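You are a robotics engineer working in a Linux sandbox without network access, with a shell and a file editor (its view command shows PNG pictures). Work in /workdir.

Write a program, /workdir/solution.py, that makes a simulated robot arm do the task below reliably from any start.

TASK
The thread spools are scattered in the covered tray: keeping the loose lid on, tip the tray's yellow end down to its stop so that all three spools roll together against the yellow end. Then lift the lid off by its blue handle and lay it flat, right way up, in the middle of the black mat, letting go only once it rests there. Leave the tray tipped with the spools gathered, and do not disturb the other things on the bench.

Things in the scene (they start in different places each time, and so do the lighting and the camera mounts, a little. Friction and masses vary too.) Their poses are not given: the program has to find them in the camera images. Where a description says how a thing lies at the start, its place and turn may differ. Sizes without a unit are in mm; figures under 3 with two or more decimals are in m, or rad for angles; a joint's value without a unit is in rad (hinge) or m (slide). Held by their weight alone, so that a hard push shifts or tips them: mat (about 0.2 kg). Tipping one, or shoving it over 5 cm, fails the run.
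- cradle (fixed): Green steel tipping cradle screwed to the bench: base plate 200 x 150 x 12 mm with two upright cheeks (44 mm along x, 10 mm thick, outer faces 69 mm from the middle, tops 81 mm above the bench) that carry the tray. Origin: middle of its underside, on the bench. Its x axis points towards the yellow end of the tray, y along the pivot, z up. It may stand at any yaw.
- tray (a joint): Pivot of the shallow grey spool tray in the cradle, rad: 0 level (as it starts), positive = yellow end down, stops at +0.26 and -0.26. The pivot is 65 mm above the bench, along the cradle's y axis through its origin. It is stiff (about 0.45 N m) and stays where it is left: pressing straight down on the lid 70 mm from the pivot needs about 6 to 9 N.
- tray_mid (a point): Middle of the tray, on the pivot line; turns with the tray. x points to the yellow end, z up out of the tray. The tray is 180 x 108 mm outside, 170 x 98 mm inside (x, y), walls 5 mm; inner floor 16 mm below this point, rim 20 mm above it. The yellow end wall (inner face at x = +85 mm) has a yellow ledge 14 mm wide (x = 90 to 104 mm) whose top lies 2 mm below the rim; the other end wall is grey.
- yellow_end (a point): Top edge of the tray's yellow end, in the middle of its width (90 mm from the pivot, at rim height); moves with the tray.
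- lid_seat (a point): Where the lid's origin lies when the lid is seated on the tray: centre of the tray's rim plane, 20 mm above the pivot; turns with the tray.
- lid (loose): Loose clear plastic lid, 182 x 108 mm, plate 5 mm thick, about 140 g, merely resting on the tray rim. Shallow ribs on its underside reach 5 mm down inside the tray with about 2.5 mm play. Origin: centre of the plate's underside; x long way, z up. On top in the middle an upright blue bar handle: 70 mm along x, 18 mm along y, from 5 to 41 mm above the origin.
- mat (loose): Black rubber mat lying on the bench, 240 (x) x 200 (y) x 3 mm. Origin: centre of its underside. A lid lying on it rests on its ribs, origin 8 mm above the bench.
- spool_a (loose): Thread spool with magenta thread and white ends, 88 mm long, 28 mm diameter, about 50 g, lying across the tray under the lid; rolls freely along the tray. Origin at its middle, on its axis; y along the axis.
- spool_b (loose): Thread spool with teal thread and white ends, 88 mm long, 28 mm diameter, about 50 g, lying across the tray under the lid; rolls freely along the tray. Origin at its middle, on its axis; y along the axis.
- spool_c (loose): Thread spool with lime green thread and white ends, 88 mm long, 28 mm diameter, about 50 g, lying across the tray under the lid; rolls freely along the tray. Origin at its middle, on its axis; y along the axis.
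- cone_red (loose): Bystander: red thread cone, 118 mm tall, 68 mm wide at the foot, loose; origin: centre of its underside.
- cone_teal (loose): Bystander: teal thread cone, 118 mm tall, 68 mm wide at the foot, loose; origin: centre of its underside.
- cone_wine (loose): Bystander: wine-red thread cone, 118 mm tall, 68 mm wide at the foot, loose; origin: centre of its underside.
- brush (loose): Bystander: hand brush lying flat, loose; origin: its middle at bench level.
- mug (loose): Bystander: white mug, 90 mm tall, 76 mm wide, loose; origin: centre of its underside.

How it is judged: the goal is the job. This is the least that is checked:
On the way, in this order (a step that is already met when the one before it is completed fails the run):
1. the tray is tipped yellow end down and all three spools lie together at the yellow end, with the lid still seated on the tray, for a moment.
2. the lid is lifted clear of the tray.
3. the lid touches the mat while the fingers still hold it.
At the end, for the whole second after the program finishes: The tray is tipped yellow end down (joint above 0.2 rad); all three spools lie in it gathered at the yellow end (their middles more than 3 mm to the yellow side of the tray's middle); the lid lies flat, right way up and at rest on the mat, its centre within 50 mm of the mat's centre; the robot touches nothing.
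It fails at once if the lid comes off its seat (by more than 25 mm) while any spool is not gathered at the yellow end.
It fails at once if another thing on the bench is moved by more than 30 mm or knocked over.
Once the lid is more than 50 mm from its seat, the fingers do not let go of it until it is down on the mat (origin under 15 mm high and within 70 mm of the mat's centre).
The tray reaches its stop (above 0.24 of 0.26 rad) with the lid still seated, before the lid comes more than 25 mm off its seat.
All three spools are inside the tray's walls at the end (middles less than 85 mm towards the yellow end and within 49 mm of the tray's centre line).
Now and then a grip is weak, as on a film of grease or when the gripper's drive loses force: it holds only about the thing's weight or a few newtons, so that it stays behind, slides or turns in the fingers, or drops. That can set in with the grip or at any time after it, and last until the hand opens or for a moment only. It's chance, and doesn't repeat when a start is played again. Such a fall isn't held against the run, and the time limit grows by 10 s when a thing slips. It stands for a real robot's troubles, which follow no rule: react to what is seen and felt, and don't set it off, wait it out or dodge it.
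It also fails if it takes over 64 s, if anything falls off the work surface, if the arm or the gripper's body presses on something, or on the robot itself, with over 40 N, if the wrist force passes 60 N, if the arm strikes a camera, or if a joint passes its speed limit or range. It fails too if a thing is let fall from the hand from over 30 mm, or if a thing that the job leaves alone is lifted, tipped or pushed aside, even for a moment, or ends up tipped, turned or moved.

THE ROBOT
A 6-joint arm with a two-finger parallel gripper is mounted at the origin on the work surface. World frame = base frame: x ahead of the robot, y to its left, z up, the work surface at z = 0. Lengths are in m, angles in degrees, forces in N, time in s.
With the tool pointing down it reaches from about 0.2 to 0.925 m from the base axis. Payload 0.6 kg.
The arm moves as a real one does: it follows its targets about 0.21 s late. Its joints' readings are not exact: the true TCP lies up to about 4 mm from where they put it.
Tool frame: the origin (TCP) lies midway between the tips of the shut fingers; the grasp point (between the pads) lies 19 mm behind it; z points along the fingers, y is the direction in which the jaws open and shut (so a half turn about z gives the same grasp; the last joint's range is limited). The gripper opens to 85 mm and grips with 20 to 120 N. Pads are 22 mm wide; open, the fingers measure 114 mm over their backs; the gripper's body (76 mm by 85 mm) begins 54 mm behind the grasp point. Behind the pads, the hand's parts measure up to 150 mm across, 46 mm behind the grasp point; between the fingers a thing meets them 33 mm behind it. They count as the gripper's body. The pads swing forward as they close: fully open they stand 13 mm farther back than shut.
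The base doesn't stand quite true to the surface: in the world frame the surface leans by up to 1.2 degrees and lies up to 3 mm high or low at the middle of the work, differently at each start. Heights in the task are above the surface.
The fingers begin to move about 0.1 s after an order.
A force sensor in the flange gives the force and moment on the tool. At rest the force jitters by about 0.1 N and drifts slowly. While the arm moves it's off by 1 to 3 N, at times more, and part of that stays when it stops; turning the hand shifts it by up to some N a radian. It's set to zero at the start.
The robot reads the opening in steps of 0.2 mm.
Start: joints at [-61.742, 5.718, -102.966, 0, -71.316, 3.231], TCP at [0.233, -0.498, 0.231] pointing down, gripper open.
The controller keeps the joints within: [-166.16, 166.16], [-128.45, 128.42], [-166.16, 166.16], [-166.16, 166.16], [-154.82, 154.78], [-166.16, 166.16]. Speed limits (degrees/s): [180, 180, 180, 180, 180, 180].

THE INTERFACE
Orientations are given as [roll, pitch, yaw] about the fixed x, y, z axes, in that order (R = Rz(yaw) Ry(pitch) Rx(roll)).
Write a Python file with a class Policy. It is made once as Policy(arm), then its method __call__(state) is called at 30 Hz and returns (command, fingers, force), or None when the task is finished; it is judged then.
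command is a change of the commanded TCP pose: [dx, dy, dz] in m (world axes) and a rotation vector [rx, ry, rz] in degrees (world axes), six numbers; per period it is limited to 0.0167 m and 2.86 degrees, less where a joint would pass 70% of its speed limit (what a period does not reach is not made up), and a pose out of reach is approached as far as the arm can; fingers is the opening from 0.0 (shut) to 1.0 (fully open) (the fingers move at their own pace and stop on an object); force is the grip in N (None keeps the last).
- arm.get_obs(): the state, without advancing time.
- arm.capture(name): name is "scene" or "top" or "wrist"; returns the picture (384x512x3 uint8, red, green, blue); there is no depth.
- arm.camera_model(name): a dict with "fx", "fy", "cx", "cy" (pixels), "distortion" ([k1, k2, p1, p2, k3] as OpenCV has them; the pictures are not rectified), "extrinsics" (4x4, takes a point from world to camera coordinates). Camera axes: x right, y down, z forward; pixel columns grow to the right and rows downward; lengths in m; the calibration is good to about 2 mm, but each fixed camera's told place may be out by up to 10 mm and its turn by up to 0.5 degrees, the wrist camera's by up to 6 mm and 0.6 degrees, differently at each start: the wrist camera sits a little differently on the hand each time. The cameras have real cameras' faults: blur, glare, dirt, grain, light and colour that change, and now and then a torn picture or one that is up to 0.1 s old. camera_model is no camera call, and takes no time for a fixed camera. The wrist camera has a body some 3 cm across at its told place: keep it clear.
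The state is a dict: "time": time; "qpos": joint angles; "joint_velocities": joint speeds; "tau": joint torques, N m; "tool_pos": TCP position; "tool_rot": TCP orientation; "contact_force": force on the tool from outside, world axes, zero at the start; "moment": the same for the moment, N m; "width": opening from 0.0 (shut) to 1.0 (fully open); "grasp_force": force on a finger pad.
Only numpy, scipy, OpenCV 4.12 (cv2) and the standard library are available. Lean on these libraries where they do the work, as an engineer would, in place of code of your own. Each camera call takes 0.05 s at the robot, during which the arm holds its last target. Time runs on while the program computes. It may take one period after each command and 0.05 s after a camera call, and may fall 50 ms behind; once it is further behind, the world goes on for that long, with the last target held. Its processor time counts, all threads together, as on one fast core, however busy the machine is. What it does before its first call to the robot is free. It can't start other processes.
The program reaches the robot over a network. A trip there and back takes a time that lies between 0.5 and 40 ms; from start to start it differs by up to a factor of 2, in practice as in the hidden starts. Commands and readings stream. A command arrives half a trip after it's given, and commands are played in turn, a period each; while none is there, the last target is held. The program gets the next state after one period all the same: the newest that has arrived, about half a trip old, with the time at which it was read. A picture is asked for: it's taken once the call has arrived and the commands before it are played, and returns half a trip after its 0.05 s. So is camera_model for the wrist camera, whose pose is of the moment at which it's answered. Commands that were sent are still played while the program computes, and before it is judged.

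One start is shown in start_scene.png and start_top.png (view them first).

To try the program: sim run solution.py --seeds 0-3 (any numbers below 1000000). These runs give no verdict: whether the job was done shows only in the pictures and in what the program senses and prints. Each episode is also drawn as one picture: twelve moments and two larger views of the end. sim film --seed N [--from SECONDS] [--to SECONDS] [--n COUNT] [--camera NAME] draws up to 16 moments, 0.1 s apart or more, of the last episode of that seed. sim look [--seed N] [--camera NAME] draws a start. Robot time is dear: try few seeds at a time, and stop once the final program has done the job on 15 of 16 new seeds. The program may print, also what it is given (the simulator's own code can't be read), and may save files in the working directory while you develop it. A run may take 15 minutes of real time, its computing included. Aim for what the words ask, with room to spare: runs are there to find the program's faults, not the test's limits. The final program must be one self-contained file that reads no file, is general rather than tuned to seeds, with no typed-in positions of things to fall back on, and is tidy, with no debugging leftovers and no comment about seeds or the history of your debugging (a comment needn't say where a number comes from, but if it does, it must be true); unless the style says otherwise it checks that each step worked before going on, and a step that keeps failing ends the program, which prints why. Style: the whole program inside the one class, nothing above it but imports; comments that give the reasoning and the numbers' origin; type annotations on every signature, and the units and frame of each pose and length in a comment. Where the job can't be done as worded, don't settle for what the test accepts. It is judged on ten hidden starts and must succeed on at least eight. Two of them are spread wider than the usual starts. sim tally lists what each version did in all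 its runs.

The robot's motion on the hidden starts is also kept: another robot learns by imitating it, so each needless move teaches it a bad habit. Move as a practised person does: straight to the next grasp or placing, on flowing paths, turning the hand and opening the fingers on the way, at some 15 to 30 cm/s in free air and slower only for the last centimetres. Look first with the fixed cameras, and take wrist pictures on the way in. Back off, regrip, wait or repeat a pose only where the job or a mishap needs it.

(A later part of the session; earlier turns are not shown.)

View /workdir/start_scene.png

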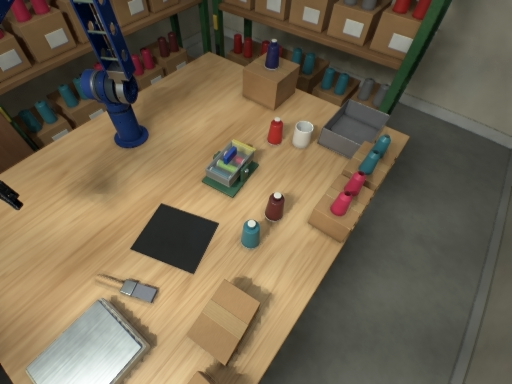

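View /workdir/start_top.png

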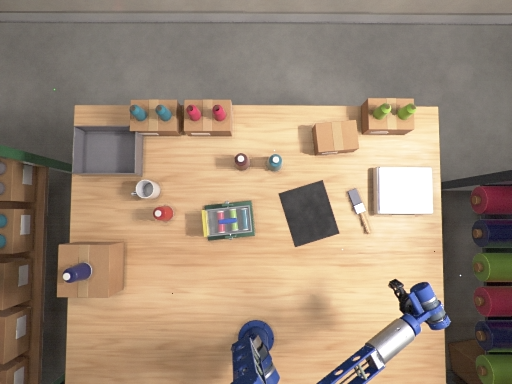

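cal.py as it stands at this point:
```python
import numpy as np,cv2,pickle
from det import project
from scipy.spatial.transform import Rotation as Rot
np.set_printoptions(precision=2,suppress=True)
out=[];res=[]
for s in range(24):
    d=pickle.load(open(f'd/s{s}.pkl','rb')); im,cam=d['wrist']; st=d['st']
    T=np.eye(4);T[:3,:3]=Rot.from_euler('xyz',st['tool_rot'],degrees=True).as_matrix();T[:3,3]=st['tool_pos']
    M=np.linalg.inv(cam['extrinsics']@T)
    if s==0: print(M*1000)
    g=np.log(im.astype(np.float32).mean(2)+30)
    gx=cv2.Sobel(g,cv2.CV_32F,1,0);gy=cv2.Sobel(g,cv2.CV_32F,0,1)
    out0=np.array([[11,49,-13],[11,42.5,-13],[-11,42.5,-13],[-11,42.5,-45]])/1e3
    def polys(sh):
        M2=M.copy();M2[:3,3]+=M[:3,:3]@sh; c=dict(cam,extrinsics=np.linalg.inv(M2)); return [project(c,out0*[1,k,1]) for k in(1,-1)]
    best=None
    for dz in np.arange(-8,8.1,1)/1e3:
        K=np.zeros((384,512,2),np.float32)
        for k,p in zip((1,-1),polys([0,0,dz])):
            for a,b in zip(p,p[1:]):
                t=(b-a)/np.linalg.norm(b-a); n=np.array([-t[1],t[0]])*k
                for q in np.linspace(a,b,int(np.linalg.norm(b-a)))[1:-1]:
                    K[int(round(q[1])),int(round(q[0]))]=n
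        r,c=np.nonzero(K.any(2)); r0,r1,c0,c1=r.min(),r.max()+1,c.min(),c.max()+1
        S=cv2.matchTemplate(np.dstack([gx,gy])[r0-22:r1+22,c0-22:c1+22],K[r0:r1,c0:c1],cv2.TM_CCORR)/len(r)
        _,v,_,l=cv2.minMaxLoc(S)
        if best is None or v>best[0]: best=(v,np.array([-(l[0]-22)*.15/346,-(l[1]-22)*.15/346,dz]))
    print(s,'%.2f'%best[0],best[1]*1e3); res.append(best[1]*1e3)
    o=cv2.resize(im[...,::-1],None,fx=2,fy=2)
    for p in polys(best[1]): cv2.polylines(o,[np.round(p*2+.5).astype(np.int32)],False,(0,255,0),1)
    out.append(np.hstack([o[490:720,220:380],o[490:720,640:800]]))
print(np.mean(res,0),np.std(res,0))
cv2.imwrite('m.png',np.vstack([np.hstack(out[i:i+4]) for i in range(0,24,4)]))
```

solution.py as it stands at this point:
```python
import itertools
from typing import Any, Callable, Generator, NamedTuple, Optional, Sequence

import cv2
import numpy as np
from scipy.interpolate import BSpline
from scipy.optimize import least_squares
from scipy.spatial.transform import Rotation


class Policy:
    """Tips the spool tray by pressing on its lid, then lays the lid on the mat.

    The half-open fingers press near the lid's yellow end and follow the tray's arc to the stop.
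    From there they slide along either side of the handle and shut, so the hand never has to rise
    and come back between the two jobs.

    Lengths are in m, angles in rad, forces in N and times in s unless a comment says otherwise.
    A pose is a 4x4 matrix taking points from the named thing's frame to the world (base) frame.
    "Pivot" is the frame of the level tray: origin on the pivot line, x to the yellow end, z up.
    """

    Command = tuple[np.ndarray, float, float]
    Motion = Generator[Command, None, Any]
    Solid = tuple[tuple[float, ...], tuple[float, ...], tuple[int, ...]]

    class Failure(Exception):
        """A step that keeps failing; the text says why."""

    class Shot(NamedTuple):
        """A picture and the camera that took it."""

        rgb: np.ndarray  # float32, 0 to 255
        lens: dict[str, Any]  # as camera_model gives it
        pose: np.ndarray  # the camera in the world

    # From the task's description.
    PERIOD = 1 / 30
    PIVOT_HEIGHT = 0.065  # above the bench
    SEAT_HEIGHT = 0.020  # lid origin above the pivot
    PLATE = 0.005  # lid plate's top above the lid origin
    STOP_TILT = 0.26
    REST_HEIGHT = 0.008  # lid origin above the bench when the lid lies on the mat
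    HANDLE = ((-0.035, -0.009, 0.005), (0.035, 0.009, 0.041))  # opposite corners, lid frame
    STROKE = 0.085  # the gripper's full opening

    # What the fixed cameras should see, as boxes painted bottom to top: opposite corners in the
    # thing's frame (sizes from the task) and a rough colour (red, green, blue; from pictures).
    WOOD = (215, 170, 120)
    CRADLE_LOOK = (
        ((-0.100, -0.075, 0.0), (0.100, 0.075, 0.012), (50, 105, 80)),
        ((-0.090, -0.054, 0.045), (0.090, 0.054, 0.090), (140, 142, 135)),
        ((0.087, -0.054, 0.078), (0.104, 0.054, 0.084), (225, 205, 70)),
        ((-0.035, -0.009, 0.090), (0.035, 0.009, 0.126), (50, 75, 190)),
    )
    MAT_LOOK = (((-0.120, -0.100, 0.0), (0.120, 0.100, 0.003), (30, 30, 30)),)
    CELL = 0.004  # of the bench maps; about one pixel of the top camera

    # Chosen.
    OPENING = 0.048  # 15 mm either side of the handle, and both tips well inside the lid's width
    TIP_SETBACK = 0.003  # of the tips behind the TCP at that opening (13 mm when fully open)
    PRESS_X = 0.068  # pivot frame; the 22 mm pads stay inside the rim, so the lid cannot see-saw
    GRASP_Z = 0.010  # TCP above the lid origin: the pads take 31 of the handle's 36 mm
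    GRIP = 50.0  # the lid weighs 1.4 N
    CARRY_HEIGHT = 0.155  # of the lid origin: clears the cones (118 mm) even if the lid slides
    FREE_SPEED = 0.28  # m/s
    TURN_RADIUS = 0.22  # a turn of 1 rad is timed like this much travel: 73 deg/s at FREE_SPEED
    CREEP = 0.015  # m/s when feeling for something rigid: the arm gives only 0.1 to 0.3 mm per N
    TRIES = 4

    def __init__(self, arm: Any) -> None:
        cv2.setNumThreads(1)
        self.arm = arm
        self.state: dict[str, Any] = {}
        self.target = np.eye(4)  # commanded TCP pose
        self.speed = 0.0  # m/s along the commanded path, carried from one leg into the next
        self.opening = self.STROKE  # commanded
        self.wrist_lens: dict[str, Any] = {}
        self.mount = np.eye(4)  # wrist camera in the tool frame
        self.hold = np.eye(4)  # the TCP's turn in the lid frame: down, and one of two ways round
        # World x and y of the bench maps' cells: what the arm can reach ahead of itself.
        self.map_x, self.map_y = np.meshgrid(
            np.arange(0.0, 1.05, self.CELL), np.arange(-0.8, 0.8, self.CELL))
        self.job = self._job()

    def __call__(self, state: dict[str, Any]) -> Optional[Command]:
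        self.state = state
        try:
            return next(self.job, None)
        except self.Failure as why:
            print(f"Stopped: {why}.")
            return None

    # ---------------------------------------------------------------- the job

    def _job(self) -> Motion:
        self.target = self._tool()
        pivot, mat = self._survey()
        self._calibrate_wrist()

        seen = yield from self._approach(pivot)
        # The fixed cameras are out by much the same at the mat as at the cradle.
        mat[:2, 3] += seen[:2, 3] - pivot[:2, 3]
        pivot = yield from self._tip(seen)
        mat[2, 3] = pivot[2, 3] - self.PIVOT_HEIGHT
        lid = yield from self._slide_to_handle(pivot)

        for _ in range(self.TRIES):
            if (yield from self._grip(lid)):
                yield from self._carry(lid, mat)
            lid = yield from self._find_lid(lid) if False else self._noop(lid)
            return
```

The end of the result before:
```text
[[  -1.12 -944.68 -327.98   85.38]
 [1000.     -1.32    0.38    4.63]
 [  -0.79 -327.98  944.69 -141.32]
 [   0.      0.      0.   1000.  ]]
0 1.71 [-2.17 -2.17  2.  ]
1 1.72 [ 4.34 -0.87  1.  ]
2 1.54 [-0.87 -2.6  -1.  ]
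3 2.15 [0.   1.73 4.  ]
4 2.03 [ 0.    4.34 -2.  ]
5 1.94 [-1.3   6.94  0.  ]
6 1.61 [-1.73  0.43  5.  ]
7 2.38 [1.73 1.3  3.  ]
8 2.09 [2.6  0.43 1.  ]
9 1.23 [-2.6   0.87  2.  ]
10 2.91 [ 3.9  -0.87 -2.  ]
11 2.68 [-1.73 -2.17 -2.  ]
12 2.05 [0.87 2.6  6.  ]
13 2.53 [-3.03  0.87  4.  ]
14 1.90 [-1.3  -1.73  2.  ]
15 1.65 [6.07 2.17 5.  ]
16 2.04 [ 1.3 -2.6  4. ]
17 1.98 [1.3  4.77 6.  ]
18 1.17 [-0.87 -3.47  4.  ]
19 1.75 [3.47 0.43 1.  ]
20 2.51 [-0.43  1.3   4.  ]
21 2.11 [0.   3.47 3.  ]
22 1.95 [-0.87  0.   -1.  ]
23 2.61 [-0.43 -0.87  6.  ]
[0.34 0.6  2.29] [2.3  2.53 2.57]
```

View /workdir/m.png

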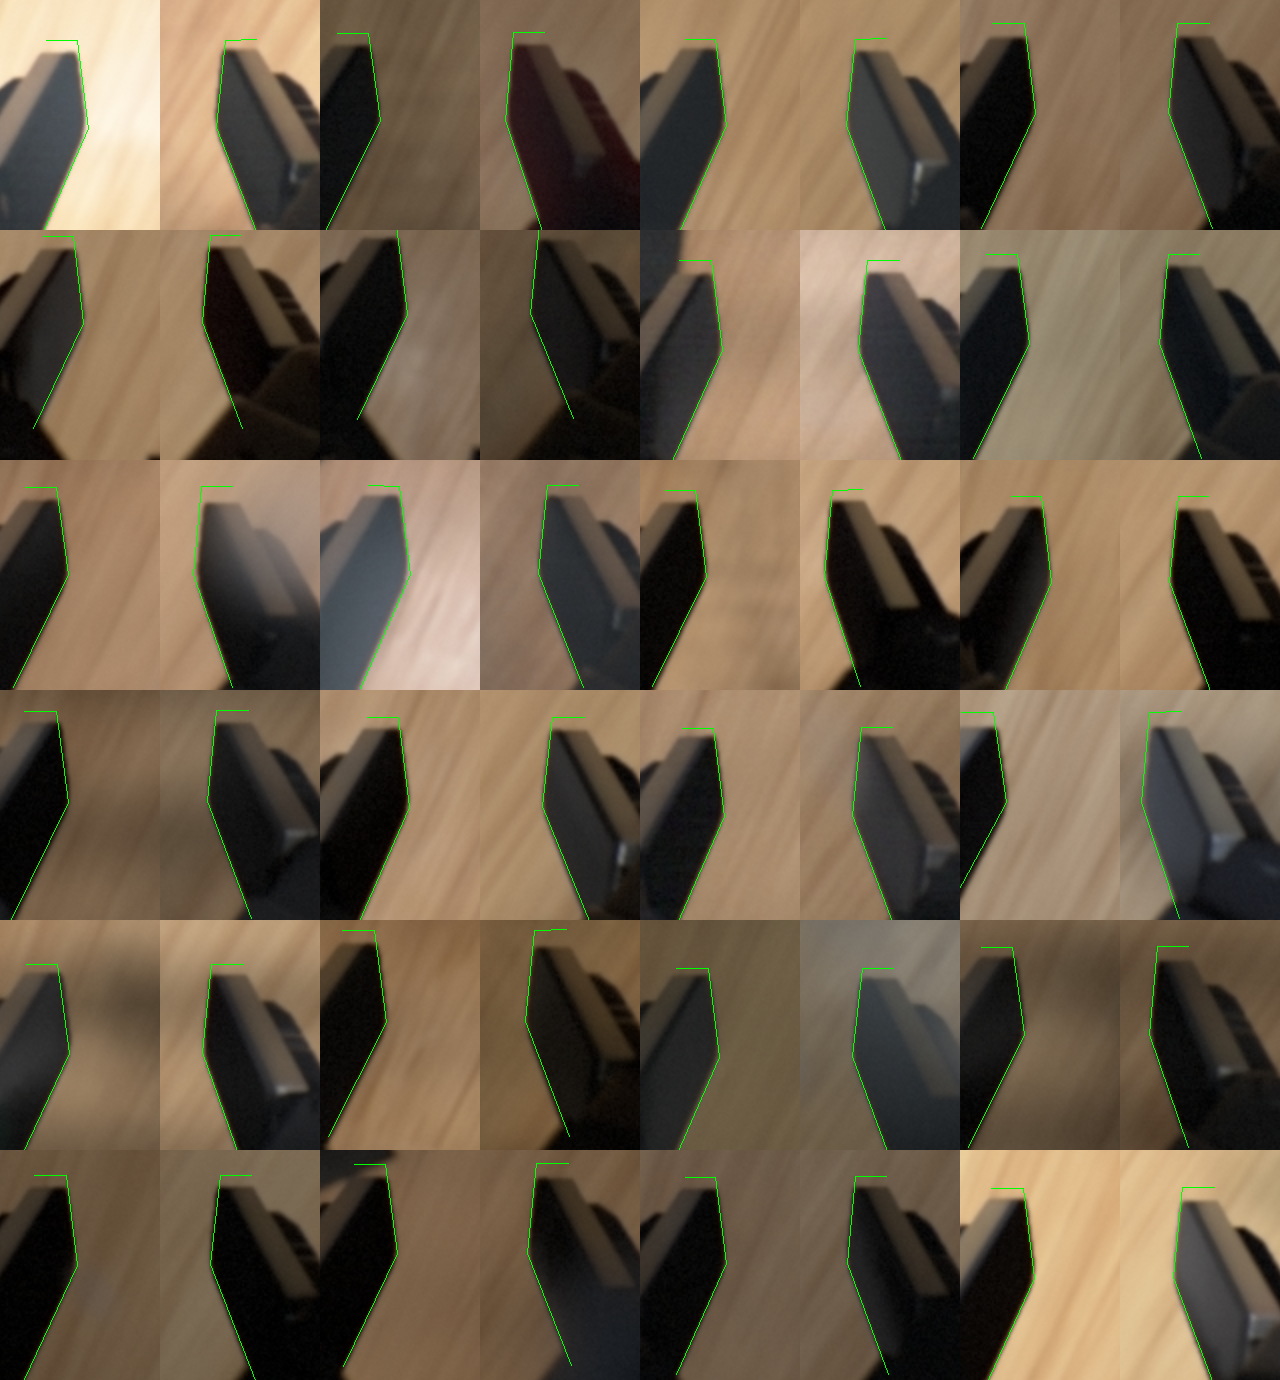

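```bash
cd /workdir; sed -i 's/\[\[11,49,-13\],\[11,42.5,-13\],\[-11,42.5,-13\],\[-11,42.5,-45\]\]/[[9.5,49,-13],[9.5,42.5,-13],[-9.5,42.5,-13],[-11,42.5,-45]]/' cal.py; python3 cal.py | tail -8
python3 - <<'E'
src=open('solution.py').read()
head=src.split("    # ---------------------------------------------------------------- the job")[0]
body='''    # ---------------------------------------------------------------- the job

    def _job(self) -> Motion:
        self.target = self._tool()
        pivot, mat = self._survey()
        self._calibrate_wrist()

        seen = yield from self._approach(pivot)
        # The fixed cameras are out by much the same at the mat as at the cradle.
        mat[:2, 3] += seen[:2, 3] - pivot[:2, 3]
        pivot = yield from self._tip(seen)
        mat[2, 3] = pivot[2, 3] - self.PIVOT_HEIGHT
        lid = yield from self._slide_to_handle(pivot)

        for _ in range(self.TRIES):
            yield from self._grip()
            lid, held = yield from self._carry(lid, mat)
            if held:
                lid = yield from self._release(lid)
                if self._lies_on(lid, mat):
                    print("Done: the tray is tipped and the lid lies on the mat.")
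                    return
            lid = yield from self._reach_for_lid(lid)
        raise self.Failure("the lid could not be brought to rest on the mat")

    def _approach(self, pivot: np.ndarray) -> Motion:
        """Flies to just above the press point; returns the pivot pose as the wrist sees it."""
        self.opening = self.OPENING
        self._choose_hold(pivot)
        yield from self._sweep(
            [self._press_pose(pivot, 0.0, 0.140), self._press_pose(pivot, 0.0, 0.040)],
            self.FREE_SPEED, 0.08)
        seat = self._pose((0, 0, self.SEAT_HEIGHT))
        lid, _ = yield from self._sight_lid(pivot @ seat, (0.02, 0.02, 0.001, 0.003, 0.003, 0.1))
        pivot = lid @ np.linalg.inv(seat)
        # The bench's lean and height and the arm's own error leave the lid up to 11 mm high.
        yield from self._sweep([self._press_pose(pivot, 0.0, 0.012)], 0.10, 0.03)
        return pivot

    def _tip(self, pivot: np.ndarray) -> Motion:
        """Presses the tray to its stop; returns the pivot pose with its height as felt."""
        # The tray yields at 6 to 9 N, so this first touch is soft and can be made briskly.
        rest = self.state["contact_force"]
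        height = 0.012
        while (self.state["contact_force"] - rest)[2] < 3.5:
            height -= 0.03 * self.PERIOD
            if height < -0.025:
                raise self.Failure("the fingers found no lid to press on")
            rest = rest + 0.15 * (self.state["contact_force"] - rest)  # follows the sensor's drift
            yield self._step(self._press_pose(pivot, 0.0, height))
        touch = self._tool()[2, 3]
        rise = touch - self._press_pose(pivot, 0.0, 0.0)[2, 3]
        pivot = self._pose((0, 0, rise)) @ pivot
        height -= rise  # negative: the target leads the hand, and that lead is spent on the arc

        tilt, easiest = 0.0, np.inf
        while True:
            tool = self._tool()
            sunk = touch - tool[2, 3]  # some 19 mm at the stop
            push = -(self.state["contact_force"] - rest) @ tool[:3, 2]
            if sunk > 0.005:
                easiest = min(easiest, push)
            if sunk > 0.013 and push > max(13.0, easiest + 5.0):
                break
            if push > 28.0 or sunk > 0.032 or tilt > self.STOP_TILT + 0.25:
                raise self.Failure("the tray did not swing freely to a firm stop")
            rate = 0.40 if tilt < self.STOP_TILT - 0.03 else 0.13  # rad/s; 0.13 is 9 mm/s
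            tilt += rate * self.PERIOD
            height = min(0.0, height + 0.5 * self.PRESS_X * rate * self.PERIOD)
            yield self._step(self._press_pose(pivot, tilt, height))

        # The stop fixes the lid's plane better than the first touch, made while moving.
        pivot[2, 3] += tool[2, 3] - self._press_pose(pivot, self.STOP_TILT, 0.0)[2, 3]
        return pivot

    def _slide_to_handle(self, pivot: np.ndarray) -> Motion:
        """Brings the open fingers to either side of the handle; returns the lid's pose."""
        tray = pivot @ self._pose(turn=(0, self.STOP_TILT, 0))
        lid = tray @ self._pose((0, 0, self.SEAT_HEIGHT))
        # Up off the lid before moving along it, or the fingers would drag it.
        yield self._step(self._press_pose(pivot, self.STOP_TILT, 0.001))
        self.speed = 0.03
        yield from self._sweep(
            [self._press_pose(pivot, self.STOP_TILT, 0.010), self._grasp_pose(lid)], 0.15)
        yield from self._arrive(0.006)
        for _ in range(self.TRIES):
            lid, shot = yield from self._sight_lid(lid, (0.008, 0.008, 0.001, 0.005, 0.01, 0.05))
            if self._spools_gathered(shot, lid):
                yield from self._sweep([self._grasp_pose(lid)], 0.05)
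                return lid
            yield from self._wait(0.5)  # one may still be rolling
        raise self.Failure("the spools have not gathered at the yellow end, so the lid stays on")

    def _grip(self) -> Motion:
        """Shuts the fingers on the handle, once more if the pads report no firm grip."""
        for _ in range(self.TRIES):
            self.opening = 0.0
            firm = 0
            for _ in range(round(1.2 / self.PERIOD)):
                yield self._step(self.target)
                firm += self._holding() and self.state["grasp_force"] > 0.4 * self.GRIP
                if firm == 3:
                    return
            self.opening = self.OPENING
            yield from self._wait(0.4)
        raise self.Failure("the fingers get no firm grip on the handle")

    def _carry(self, lid: np.ndarray, mat: np.ndarray) -> Motion:
        """Takes the gripped lid to the mat; returns its last pose and whether it is still held."""
        tcp = np.linalg.inv(lid) @ self.target  # in the lid frame
        rest = mat @ self._pose((0, 0, self.REST_HEIGHT))
        rest[:3, :3] = self._nearer_way_round(rest @ tcp)[:3, :3] @ tcp[:3, :3].T

        # Square out of the seat first, so that the ribs come free, then over everything in one arch.
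        # A lid that is already over the mat has nothing to clear.
        far = np.linalg.norm((lid - rest)[:2, 3]) > 0.06
        top = max(mat[2, 3] + (self.CARRY_HEIGHT if far else 0.06), lid[2, 3] + 0.04)
        level = self._pose((*lid[:2, 3], top), (0, 0, self._heading(lid)))
        above = self._pose((0, 0, top - rest[2, 3])) @ rest
        path = [lid @ self._pose((0, 0, 0.03)), level, above, self._pose((0, 0, 0.05)) @ rest]
        yield from self._sweep([p @ tcp for p in path], self.FREE_SPEED, 0.10, self._lost)
        if self._lost():
            return self._tool() @ np.linalg.inv(tcp), False

        tcp = self._check_hold(tcp)
        yield from self._set_down(rest @ tcp)
        return self._tool() @ np.linalg.inv(tcp), not self._lost()

    def _check_hold(self, tcp: np.ndarray) -> np.ndarray:
        """The TCP in the lid frame, corrected if the wrist sees that the lid has slid or swung."""
        shot = self._wrist_shot()
        tool = shot.pose @ np.linalg.inv(self.mount)
        expected = tool @ np.linalg.inv(tcp)
        lid = self._fit_lid([shot], expected, (0.005, 0.001, 0.01, 0.005, 0.1, 0.005))
        if lid is None:
            return tcp
        moved = np.linalg.inv(expected) @ lid
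        if np.linalg.norm(moved[:3, 3]) < 0.005 and abs(moved[2, 0]) < 0.06:
            return tcp  # within what one picture can tell
        return np.linalg.inv(lid) @ tool

    def _set_down(self, placed: np.ndarray) -> Motion:
        """Lowers the lid until the mat bears it; `placed` is where the TCP should then be."""
        rest = self.state["contact_force"]

        def landed() -> bool:
            nonlocal rest
            push = self.state["contact_force"] - rest
            rest = rest + 0.1 * push  # follows the sensor's drift
            return push[2] > 3.5 or self._lost()

        # The bench's lean leaves the mat up to 10 mm higher or lower than the cradle suggests.
        for height, speed in ((0.011, 0.12), (-0.045, self.CREEP)):
            goal = self._pose((0, 0, height)) @ placed
            if (yield from self._sweep([goal], speed, self.CREEP, landed)):
                break
        else:
            raise self.Failure("the lid met no mat")
        # The target has run on below the hand: take that back, so that the lid just rests.
        self.speed = 0.0
        yield self._step(self._pose((0, 0, (self._tool() - self.target)[2, 3])) @ self.target)
        yield from self._wait(0.1)

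    def _release(self, lid: np.ndarray) -> Motion:
        """Lets go and rises clear of the handle; returns the lid's pose as then seen."""
        self.opening = self.OPENING
        for _ in range(round(1.0 / self.PERIOD)):
            yield self._step(self.target)
            if self.state["width"] * self.STROKE > 0.028:
                break
        yield from self._sweep([self._pose((0, 0, 0.07)) @ self.target], 0.20)
        yield from self._arrive(0.01)
        lid, _ = yield from self._sight_lid(lid, (0.02, 0.02, 0.005, 0.05, 0.05, 0.1))
        return lid

    def _lies_on(self, lid: np.ndarray, mat: np.ndarray) -> bool:
        return bool(np.linalg.norm((lid - mat)[:2, 3]) < 0.03 and lid[2, 2] > np.cos(0.2))

    def _reach_for_lid(self, last: np.ndarray) -> Motion:
        raise self.Failure("lost")
        yield

    # ---------------------------------------------------------------- poses of the hand

    def _press_pose(self, pivot: np.ndarray, tilt: float, height: float) -> np.ndarray:
        """TCP pose with the fingertips `height` above the lid of a tray tipped by `tilt`."""
        z = self.SEAT_HEIGHT + self.PLATE - self.TIP_SETBACK + height
        return pivot @ self._pose(turn=(0, tilt, 0)) @ self._pose((self.PRESS_X, 0, z)) @ self.hold

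    def _grasp_pose(self, lid: np.ndarray, height: float = 0.0) -> np.ndarray:
        """TCP pose `height` above the grasp, along the lid's normal."""
        return lid @ self._pose((0, 0, self.GRASP_Z + height)) @ self.hold

    def _choose_hold(self, frame: np.ndarray) -> None:
        """Picks the way round in which the hand works on a lid that is turned like `frame`."""
        down = frame @ self._pose(turn=(np.pi, 0, 0))
        self.hold = np.linalg.inv(frame) @ self._nearer_way_round(down)

    def _nearer_way_round(self, tool: np.ndarray) -> np.ndarray:
        """The TCP pose or its half turn: the lesser turn that suits the last joint."""
        now = self._tool()
        swing = np.arctan2(tool[1, 3], tool[0, 3]) - np.arctan2(now[1, 3], now[0, 3])

        def cost(option: np.ndarray) -> tuple[bool, float]:
            turn = (self._heading(option) - self._heading(now) + np.pi) % (2 * np.pi) - np.pi
            # Pointing down, the last joint is the base joint less the heading. It ends at 166 deg.
            joint = self.state["qpos"][5] + np.degrees(swing - turn)
            return abs(joint) > 140, abs(turn)

        return min((tool, tool @ self._pose(turn=(0, 0, np.pi))), key=cost)

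    # ---------------------------------------------------------------- moving and feeling

    def _step(self, target: np.ndarray) -> Command:
        """The command that moves the commanded TCP pose to `target` in one period."""
        turn = Rotation.from_matrix(target[:3, :3] @ self.target[:3, :3].T).as_rotvec(degrees=True)
        shift = (target - self.target)[:3, 3]
        # Stay inside the limits per period, or the controller would drop the excess unnoticed.
        share = 1 / max(1.0, np.linalg.norm(shift) / 0.016, np.linalg.norm(turn) / 2.8)
        moved = self._pose(turn=np.radians(share * turn)) @ self.target
        moved[:3, 3] = self.target[:3, 3] + share * shift
        self.target = moved
        return share * np.r_[shift, turn], self.opening / self.STROKE, self.GRIP

    def _sweep(self, poses: Sequence[np.ndarray], speed: float, end_speed: float = 0.0,
               until: Optional[Callable[[], bool]] = None) -> Motion:
        """Moves the TCP to the last pose on a curve that rounds off the ones before it.

        Speeds are in m/s. Returns whether `until` came true and cut the move short.
        """
        start = self.target[:3, :3]
        points = np.array([
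            np.r_[pose[:3, 3], Rotation.from_matrix(pose[:3, :3] @ start.T).as_rotvec()]
            for pose in (self.target, *poses)])
        degree = min(2, len(poses))
        knots = np.pad(np.linspace(0, 1, len(points) - degree + 1), degree, mode="edge")
        path = BSpline(knots, points, degree)(np.linspace(0, 1, 200))
        shift, turn = np.linalg.norm(np.diff(path, axis=0).reshape(-1, 2, 3), axis=2).T
        along = np.r_[0, np.cumsum(np.maximum(shift, self.TURN_RADIUS * turn))]
        done = 0.0
        while done < along[-1]:
            if until is not None and until():
                return True
            # Speed up at 0.7 m/s^2 and slow down at 0.5 m/s^2.
            braking = np.sqrt(end_speed ** 2 + 2 * 0.5 * (along[-1] - done))
            self.speed = min(speed, self.speed + 0.7 * self.PERIOD, braking)
            done += self.speed * self.PERIOD
            point = np.array([np.interp(done, along, column) for column in path.T])
            pose = self._pose(point[:3], point[3:])
            pose[:3, :3] = pose[:3, :3] @ start
            yield self._step(pose)
        self.speed = min(self.speed, end_speed)
        return False

    def _wait(self, seconds: float) -> Motion:
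        for _ in range(round(seconds / self.PERIOD)):
            yield self._step(self.target)

    def _arrive(self, within: float) -> Motion:
        """Lets the lagging arm come `within` this distance of its target."""
        for _ in range(round(0.5 / self.PERIOD)):
            if np.linalg.norm((self._tool() - self.target)[:3, 3]) < within:
                return
            yield self._step(self.target)

    def _tool(self, state: Optional[dict[str, Any]] = None) -> np.ndarray:
        """The measured TCP pose."""
        state = state or self.state
        turn = Rotation.from_euler("xyz", state["tool_rot"], degrees=True).as_rotvec()
        return self._pose(state["tool_pos"], turn)

    def _holding(self) -> bool:
        """Whether the opening is that of the 18 mm handle."""
        return 0.012 < self.state["width"] * self.STROKE < 0.024

    def _lost(self) -> bool:
        """Whether the fingers have shut on nothing."""
        return self.state["width"] * self.STROKE <= 0.012

    # ---------------------------------------------------------------- the fixed cameras

    def _survey(self) -> tuple[np.ndarray, np.ndarray]:
        """The pivot's and the mat's pose, to about 15 mm, from both fixed cameras together.

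        Glare or dirt can spoil either camera's view, so the two always vote together.
        """
        for _ in range(self.TRIES):
            shots = [self._fixed_shot(name) for name in ("top", "scene")]
            pivot, pivot_match = self._locate(
                shots, self.CRADLE_LOOK, 0.105, 0.13, self._blue_spots, self._chroma)
            mat, mat_match = self._locate(
                shots, self.MAT_LOOK, 0.003, 0.17, self._dark_patches, self._lightness)
            # In pictures the right place correlates above 0.75; others reach 0.6 (mat: 0.75).
            if pivot_match > 0.62 and mat_match > 0.76:
                pivot[2, 3] = self.PIVOT_HEIGHT
                return self._yellow_end_forward(shots, pivot), mat
        raise self.Failure("the fixed cameras do not show the cradle and the mat")

    def _fixed_shot(self, name: str) -> Shot:
        lens = self.arm.camera_model(name)
        rgb = self.arm.capture(name).astype(np.float32)
        return self.Shot(rgb, lens, np.linalg.inv(lens["extrinsics"]))

    def _locate(self, shots: Sequence[Shot], look: Sequence[Solid], z: float, radius: float,
                cue: Callable[[np.ndarray], np.ndarray],
                feature: Callable[[np.ndarray], np.ndarray]) -> tuple[np.ndarray, float]:
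        """Pose on the bench and correlation of the thing with this `look` and `radius`.

        Each picture is warped to a map of the plane at height `z`. At the few places where `cue`
        is strongest, the map's `feature` is correlated with a painting of the thing at each yaw.
        """
        plane = np.dstack([self.map_x, self.map_y, np.full_like(self.map_x, z)])
        maps = [self._sample(shot, plane) for shot in shots]
        from_base = np.hypot(self.map_x, self.map_y)
        cues = sum(map(cue, maps)) * ((from_base > 0.25) & (from_base < 0.88))
        half, slack = round(radius / self.CELL), 10  # cells; the cameras disagree by up to 25 mm
        found = []
        for _ in range(4):
            row, col = np.unravel_index(cues.argmax(), cues.shape)
            spot = plane[row, col]
            cues[np.linalg.norm(plane - spot, axis=2) < 0.1] = 0
            size = (2 * (half + slack) + 1,) * 2
            patches = [feature(cv2.getRectSubPix(m, size, (float(col), float(row)))) for m in maps]

            def match(yaw: float) -> tuple[float, np.ndarray]:
                pose = self._pose((*spot[:2], 0), (0, 0, yaw))
                scores, shifts = [], []
                for shot, patch in zip(shots, patches):
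                    painting = feature(self._paint(look, pose, shot.pose[:3, 3], spot, half))
                    result = cv2.matchTemplate(patch, painting, cv2.TM_CCOEFF_NORMED)
                    _, score, _, place = cv2.minMaxLoc(result)
                    scores.append(score)
                    shifts.append((np.array(place) - slack) * self.CELL)
                pose[:2, 3] += np.mean(shifts, axis=0)
                return float(np.mean(scores)), pose

            # The outline is the same after a half turn.
            rough = max(np.radians(range(0, 180, 15)), key=lambda yaw: match(yaw)[0])
            fine = [rough + np.radians(d) for d in range(-8, 9, 2)]
            found += [match(yaw + flip) for yaw in fine for flip in (0, np.pi)]
        score, pose = max(found, key=lambda item: item[0])
        return pose, score

    def _paint(self, look: Sequence[Solid], pose: np.ndarray, eye: np.ndarray,
               centre: np.ndarray, half: int) -> np.ndarray:
        """The map about `centre` (world) that a camera at `eye` would give of a thing at `pose`."""
        painting = np.full((2 * half + 1, 2 * half + 1, 3), self.WOOD, np.uint8)
        for low, high, colour in look:
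            rays = self._apply(pose, self._corners(low, high)) - eye
            points = eye[:2] + rays[:, :2] * (centre[2] - eye[2]) / rays[:, 2:]
            cells = np.round(16 * ((points - centre[:2]) / self.CELL + half)).astype(np.int32)
            cv2.fillConvexPoly(painting, cv2.convexHull(cells), colour, cv2.LINE_AA, shift=4)
        return painting.astype(np.float32)

    def _yellow_end_forward(self, shots: Sequence[Shot], pivot: np.ndarray) -> np.ndarray:
        """The pivot pose or its half turn, whichever has the yellower ledge at +x."""
        # Strips across the tray at the ledge's height, over the range the pose may be out by.
        x, y = np.meshgrid(np.linspace(0.075, 0.120, 12), np.linspace(-0.035, 0.035, 12))
        strips = np.dstack([x, y, np.full_like(x, 0.018)])

        def yellowness(pose: np.ndarray) -> float:
            total = 0.0
            for shot in shots:
                red, green, blue = self._sample(shot, self._apply(pose, strips)).mean(axis=0).T
                total += (2 * green - red - blue).max()  # near zero for grey and for wood
            return total

        return max((pivot, pivot @ self._pose(turn=(0, 0, np.pi))), key=yellowness)

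    @staticmethod
    def _blue_spots(rgb: np.ndarray) -> np.ndarray:
        """High where a map has a blue patch as thin as the handle."""
        blue = rgb[..., 2] - rgb[..., :2].max(axis=-1)
        thin = cv2.GaussianBlur(blue, (0, 0), 2) - cv2.GaussianBlur(blue, (0, 0), 8)
        return cv2.dilate(np.maximum(thin, 0), np.ones((7, 7)))

    def _dark_patches(self, rgb: np.ndarray) -> np.ndarray:
        """High where a map has a patch about the mat's size that is darker than its surround."""
        light = self._lightness(rgb)
        return np.maximum(cv2.blur(light, (75, 75)) - cv2.blur(light, (45, 45)), 0)

    @staticmethod
    def _lightness(rgb: np.ndarray) -> np.ndarray:
        """Of the red channel, in which wood is brightest; the logarithm cancels the exposure."""
        return np.log(rgb[..., 0] + 20)

    @staticmethod
    def _chroma(rgb: np.ndarray) -> np.ndarray:
        """Blue against yellow and green against red, which shadows change little."""
        red, green, blue = np.moveaxis(rgb, -1, 0)
        return np.dstack([blue - (red + green) / 2, green - red])

    # ---------------------------------------------------------------- the wrist camera

    def _calibrate_wrist(self) -> None:
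        """Corrects the wrist camera's told place (up to 6 mm out) by the open fingers in its view.

        The lid has only 2.5 mm of play, so the fingers must be centred better than the told place
        allows.
        """
        self.wrist_lens = self.arm.camera_model("wrist")
        self.mount = np.linalg.inv(self.wrist_lens["extrinsics"] @ self._tool())
        grey = np.log(self.arm.capture("wrist").astype(np.float32).mean(axis=2) + 30)
        slope = np.dstack([cv2.Sobel(grey, cv2.CV_32F, 1, 0), cv2.Sobel(grey, cv2.CV_32F, 0, 1)])
        # One pad's outline against the bench, tool frame: the tip's near edge, its inner edge, and
        # the pad's far edge. The tip's 19 mm width is read off pictures.
        outline = np.array([(9.5, 49, -13), (9.5, 42.5, -13), (-9.5, 42.5, -13), (-11, 42.5, -45)])
        outline, slack = outline / 1000, 22  # slack in pixels
        metres_per_pixel = np.linalg.norm(self.mount[:3, 3] - (0, 0, -0.013)) / self.wrist_lens["fx"]
        found = []
        for depth in np.linspace(-0.007, 0.007, 15):
            shot = self.Shot(grey, self.wrist_lens, self.mount @ self._pose((0, 0, depth)))
            edges = np.zeros_like(slope)  # unit normals pointing from the dark pad to the bench
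            for side in (1, -1):
                pixels = self._project(shot, outline * (1, side, 1))
                for a, b in itertools.pairwise(pixels):
                    length = np.linalg.norm(b - a)
                    cols, rows = np.round(np.linspace(a, b, int(length))).astype(int).T
                    edges[rows, cols] = side * np.array([a[1] - b[1], b[0] - a[0]]) / length
            used = edges.any(axis=2)
            x, y, w, h = cv2.boundingRect(used.astype(np.uint8))
            window = slope[y - slack:y + h + slack, x - slack:x + w + slack]
            result = cv2.matchTemplate(window, edges[y:y + h, x:x + w], cv2.TM_CCORR)
            _, score, _, place = cv2.minMaxLoc(result / used.sum())
            found.append((score, (*((slack - np.array(place)) * metres_per_pixel), depth)))
        self.mount = self.mount @ self._pose(max(found)[1])

    def _wrist_shot(self) -> Shot:
        before = self.arm.get_obs()
        rgb = self.arm.capture("wrist").astype(np.float32)
        after = self.arm.get_obs()
        # The picture is taken 0.05 s before the state that arrives with it.
        share = max(0.0, 1 - 0.05 / max(after["time"] - before["time"], 0.05))
        tool = self._tool(before)
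        tool[:3, 3] += share * (after["tool_pos"] - before["tool_pos"])
        return self.Shot(rgb, self.wrist_lens, tool @ self.mount)

    def _sight_lid(self, guess: np.ndarray, spread: Sequence[float]) -> Motion:
        """Returns the lid's pose and the wrist picture showing it; a spoilt picture is retaken."""
        for _ in range(self.TRIES):
            shot = self._wrist_shot()
            lid = self._fit_lid([shot], guess, spread)
            if lid is not None:
                return lid, shot
            yield from self._wait(0.1)
        raise self.Failure("the wrist camera does not show the lid's handle where it should be")

    def _fit_lid(self, shots: Sequence[Shot], guess: np.ndarray,
                 spread: Sequence[float]) -> Optional[np.ndarray]:
        """The lid's pose from its handle's outline (the plate is clear); None if it does not fit.

        `spread` is how far `guess` may be out along and about the lid's x, y and z.
        """
        corners = self._corners(*self.HANDLE)
        outlines = [self._handle_outline(shot, guess, spread[0]) for shot in shots]
        if any(outline is None for outline in outlines):
            return None
        views = [np.linalg.inv(shot.pose) @ guess for shot in shots]

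        def misfit(change: np.ndarray) -> np.ndarray:
            """Distance in pixels of each outline point from the handle's edge that faces its way."""
            lid = self._pose(*(change * spread).reshape(2, 3))
            distances = []
            for view, (points, normals) in zip(views, outlines):
                seen = self._apply(view @ lid, corners)
                seen = self.wrist_lens["fx"] * seen[:, :2] / seen[:, 2:]
                hull = seen[cv2.convexHull(seen.astype(np.float32), returnPoints=False).ravel()]
                sides = np.roll(hull, -1, axis=0) - hull
                outward = sides[:, ::-1] * (1, -1) / np.linalg.norm(sides, axis=1, keepdims=True)
                beyond = points @ outward.T - (hull * outward).sum(axis=1)
                facing = np.minimum(normals @ outward.T, 0.7)
                distances.append(beyond[np.arange(len(points)), (beyond + 1e3 * facing).argmax(1)])
            return np.concatenate(distances)

        def residuals(change: np.ndarray) -> np.ndarray:
            # Neighbouring points err together, so they count for little each; the root tames
            # points on a reflection or where a finger hides the handle.
            distance = misfit(change)
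            return np.r_[0.3 * distance / (1 + (distance / 1.5) ** 2) ** 0.25, change]

        change = least_squares(residuals, np.zeros(6), method="lm", xtol=1e-3, ftol=1e-3,
                               max_nfev=120).x
        if np.percentile(np.abs(misfit(change)), 70) > 3.0:
            return None
        return guess @ self._pose(*(change * spread).reshape(2, 3))

    def _handle_outline(self, shot: Shot, guess: np.ndarray,
                        spread: float) -> Optional[tuple[np.ndarray, np.ndarray]]:
        """Points (undistorted pixels from the centre) and outward normals round the blue blob.

        The blob is sought within about twice `spread` of the handle of a lid at `guess`.
        """
        blueness = self._blueness(shot.rgb)
        low, high = np.array(self.HANDLE)
        margin = np.array([2 * spread, 2 * spread, 0]) + 0.005
        region = self._project(shot, self._apply(guess, self._corners(low - margin, high + margin)))
        near = np.zeros(blueness.shape, np.uint8)
        cv2.fillConvexPoly(near, cv2.convexHull(region.astype(np.int32)), 1)
        if not near.any():
            return None
        # The edge lies halfway between the handle's blue and the surround's, whatever the light.
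        _, peak, _, _ = cv2.minMaxLoc(cv2.blur(blueness, (11, 11)), near)
        surround = np.percentile(blueness[near > 0][::7], 40)
        if peak - surround < 0.06:
            return None
        blue = ((blueness > surround + 0.45 * (peak - surround)) * near).astype(np.uint8)
        contours, _ = cv2.findContours(blue, cv2.RETR_EXTERNAL, cv2.CHAIN_APPROX_NONE)
        contour = max(contours, key=cv2.contourArea)[:, 0].astype(float)
        tangents = np.roll(contour, -4, axis=0) - np.roll(contour, 4, axis=0)
        normals = tangents[:, ::-1] * (-1, 1) / (np.linalg.norm(tangents, axis=1)[:, None] + 1e-9)
        # Where the picture's border cuts the blob, its edge is not the handle's.
        inside = ((contour > 3) & (contour < np.array(blue.shape[::-1]) - 4)).all(axis=1)
        if inside.sum() < 80:
            return None
        keep = np.flatnonzero(inside)[np.linspace(0, inside.sum() - 1, 80).astype(int)]
        lens = shot.lens
        matrix = np.array([[lens["fx"], 0, lens["cx"]], [0, lens["fy"], lens["cy"]], [0, 0, 1]])
        points = cv2.undistortPoints(contour[keep, None], matrix, np.asarray(lens["distortion"]))
        return lens["fx"] * points[:, 0] + 0.5 * normals[keep], normals[keep]

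    @staticmethod
    def _blueness(rgb: np.ndarray) -> np.ndarray:
        """Blue's lead over red and green as a share of it; the 60 mutes the near-black fingers."""
        red, green, blue = cv2.split(cv2.GaussianBlur(rgb, (5, 5), 0))
        return (blue - np.maximum(red, green)) / (blue + 60)

    def _spools_gathered(self, shot: Shot, lid: np.ndarray) -> bool:
        """Whether each thread colour is strongest on the yellow side of a seated lid's middle."""
        # Two lanes along the tray, seen between the handle and the fingers, a little above the
        # spools' axes (22 mm under the lid origin).
        along = np.linspace(-0.075, 0.075, 76)
        across = np.r_[-0.026:-0.015:0.002, 0.016:0.027:0.002]
        x, y = np.meshgrid(along, across)
        points = self._apply(lid, np.dstack([x, y, np.full_like(x, -0.014)]))
        rgb = cv2.blur(np.median(self._sample(shot, points), axis=0)[None], (7, 1))[0]
        red, green, blue = (rgb / (rgb.mean(axis=1, keepdims=True) + 30)).T
        magenta, teal, lime = red - green, np.minimum(green, blue) - red, green - blue
        self.dbg = [along[colour.argmax()] for colour in (magenta, teal, lime)]
        # Gathered, the last spool's middle is 15 mm to the yellow side.
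        return all(along[colour.argmax()] > 0 for colour in (magenta, teal, lime))

    # ---------------------------------------------------------------- geometry

    def _sample(self, shot: Shot, points: np.ndarray) -> np.ndarray:
        """The picture's colours at a grid of world points."""
        pixels = self._project(shot, points).astype(np.float32)
        return cv2.remap(shot.rgb, pixels, None, cv2.INTER_LINEAR, borderMode=cv2.BORDER_REPLICATE)

    def _project(self, shot: Shot, points: np.ndarray) -> np.ndarray:
        """Pixels (column, row) of world points.

        OpenCV's lens model written out: projectPoints is too slow for a whole map, and the model
        folds back on itself outside the picture unless the radius is capped.
        """
        x, y, z = np.moveaxis(self._apply(np.linalg.inv(shot.pose), points), -1, 0)
        x, y = x / np.maximum(z, 0.01), y / np.maximum(z, 0.01)
        k1, k2, p1, p2, k3 = shot.lens["distortion"]
        r2 = np.minimum(x * x + y * y, 2.0)
        radial = 1 + r2 * (k1 + r2 * (k2 + r2 * k3))
        col = shot.lens["fx"] * (x * radial + 2 * p1 * x * y + p2 * (r2 + 2 * x * x))
        row = shot.lens["fy"] * (y * radial + 2 * p2 * x * y + p1 * (r2 + 2 * y * y))
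        return np.stack([col + shot.lens["cx"], row + shot.lens["cy"]], axis=-1)

    @staticmethod
    def _pose(place: Sequence[float] = (0, 0, 0), turn: Sequence[float] = (0, 0, 0)) -> np.ndarray:
        """The pose with this origin and rotation vector."""
        pose = np.eye(4)
        pose[:3, :3] = cv2.Rodrigues(np.array(turn, float))[0]
        pose[:3, 3] = place
        return pose

    @staticmethod
    def _apply(pose: np.ndarray, points: np.ndarray) -> np.ndarray:
        return points @ pose[:3, :3].T + pose[:3, 3]

    @staticmethod
    def _heading(pose: np.ndarray) -> float:
        """Yaw of the pose's x axis."""
        return float(np.arctan2(pose[1, 0], pose[0, 0]))

    @staticmethod
    def _corners(low: Sequence[float], high: Sequence[float]) -> np.ndarray:
        return np.array(list(itertools.product(*zip(low, high))))
'''
open('solution.py','w').write(head+body)
E
cat > off.py <<'E'
import numpy as np,cv2,pickle,time,glob
from solution import Policy
np.set_printoptions(precision=1,suppress=True,linewidth=200)
class Arm:
    def __init__(s,d): s.d=d
    def capture(s,n): return s.d[n][0]
    def camera_model(s,n): return s.d[n][1]
if __name__=='__main__':
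  for s in range(24):
    d=pickle.load(open(f'd/s{s}.pkl','rb')); p=Policy(Arm(d)); p.state=d['st']; t=time.process_time()
    pv,m=p._survey(); t1=time.process_time(); p._calibrate_wrist()
    x, y = np.meshgrid(np.linspace(0.075, 0.120, 12), np.linspace(-0.035, 0.035, 12)); strips = np.dstack([x, y, np.full_like(x, 0.018)])
    Y=[]
    for q in (pv,pv@p._pose(turn=(0,0,np.pi))):
      for n in('top','scene'):
        r,g,b=p._sample(p._fixed_shot(n),p._apply(q,strips)).mean(0).T; Y.append((2*g-r-b).max())
    print(s,'%.2f %.2f'%(t1-t,time.process_time()-t1),pv[:2,3]*1e3,round(np.degrees(p._heading(pv))%360),m[:2,3]*1e3,round(np.degrees(p._heading(m))%180),p.mount[:3,3]*1e3,np.array(Y))
E
python3 off.py
```

```text
17 2.08 [1.3  3.47 6.  ]
18 1.29 [-0.87 -3.9   3.  ]
19 1.88 [ 3.47 -0.87  1.  ]
20 2.70 [-0.43  0.43  4.  ]
21 2.30 [0.   2.17 3.  ]
22 2.17 [-0.87 -0.87 -1.  ]
23 2.75 [-0.43 -1.73  6.  ]
[ 0.33 -0.43  2.21] [2.28 2.4  2.57]
0 0.57 0.10 [518. 160.] 186 [ 616. -236.] 165 [  87.7    2.4 -138.4] [81.7 62.4 69.1 39.2]
1 0.53 0.10 [622. 126.] 161 [ 470. -278.] 9 [  87.2    9.1 -139.7] [82.6 62.5  0.1  9.5]
2 0.57 0.10 [518.  46.] 34 [ 568. -296.] 157 [  89.1    3.8 -141.1] [74.6 63.8 53.7 81.3]
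3 0.54 0.10 [618.  50.] 30 [ 578. -216.] 176 [  83.7    4.6 -137.7] [ 47.6  60.8 -10.    2.5]
4 0.54 0.10 [476. 248.] 208 [ 522. -130.] 6 [  83.4    4.6 -145.2] [62.  77.6  7.7 11.6]
5 0.70 0.14 [666. 140.] 283 [ 464. -136.] 15 [  79.9    3.3 -143.2] [67.3 42.6  9.3 10.8]
6 0.70 0.10 [610. 196.] 315 [ 428. -306.] 11 [  84.6    2.8 -136.3] [73.  67.1  5.4  8.2]
7 0.66 0.13 [590.  82.] 261 [ 474. -292.] 174 [  84.4    6.4 -138.5] [75.9 48.8  1.7  0.8]
8 0.73 0.13 [538. 190.] 103 [ 566. -298.] 171 [  85.6    6.9 -139.2] [59.4 58.7 23.6 16.6]
9 0.68 0.13 [510. 186.] 279 [ 476. -296.] 159 [  84.7    2.  -139.4] [41.6 70.  53.  52.2]
10 0.71 0.13 [656. 132.] 234 [ 530. -142.] 167 [  87.7    8.7 -142.7] [95.  66.7  9.2 18.5]
11 0.63 0.10 [564.  28.] 191 [ 506. -326.] 158 [  89.4    2.9 -142.1] [ 9.7 75.4  5.6 38.3]
12 0.62 0.10 [492. 128.] 244 [654. -74.] 161 [  82.1    5.5 -137.2] [91.2 88.2 -1.   7.8]
13 0.54 0.11 [576. 122.] 159 [ 496. -306.] 4 [  84.1    1.5 -137.5] [49.2 56.5  3.1 30.8]
14 0.60 0.11 [580.  22.] 129 [ 494. -312.] 4 [  86.8    3.3 -138.8] [46.5 67.1  3.5 46.4]
15 0.59 0.13 [590. 140.] 197 [ 570. -132.] 32 [  83.3   10.9 -136.8] [84.8 99.2  5.2 36.5]
16 0.59 0.11 [572. 192.] 304 [ 568. -252.] 161 [  87.4    6.  -136.4] [88.8 70.1  8.   7.1]
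17 0.56 0.10 [584. 184.] 313 [ 566. -218.] 165 [  80.1    6.  -136.9] [76.1 25.9 17.2 30. ]
18 0.55 0.10 [516. 130.] 210 [674. -88.] 41 [  88.2    3.8 -137.2] [69.2 76.2 12.1 28.5]
19 0.56 0.10 [602. 182.] 203 [ 514. -272.] 159 [  85.9    8.2 -140.1] [37.6 77.5 16.9 18.2]
20 0.55 0.10 [496.  20.] 9 [ 530. -260.] 19 [  83.7    4.2 -137.7] [78.  68.1 50.1  8.3]
21 0.56 0.11 [608. 118.] 212 [ 448. -338.] 141 [  82.3    4.6 -139.2] [65.  24.4 49.8  1.9]
22 0.56 0.10 [462.  -2.] 54 [ 472. -308.] 2 [  86.6    3.8 -142. ] [56.  87.3 11.8 15.7]
23 0.58 0.12 [534. 134.] 221 [ 516. -148.] 178 [  85.1    4.2 -135.1] [57.3 96.2  8.8 43.1]
```

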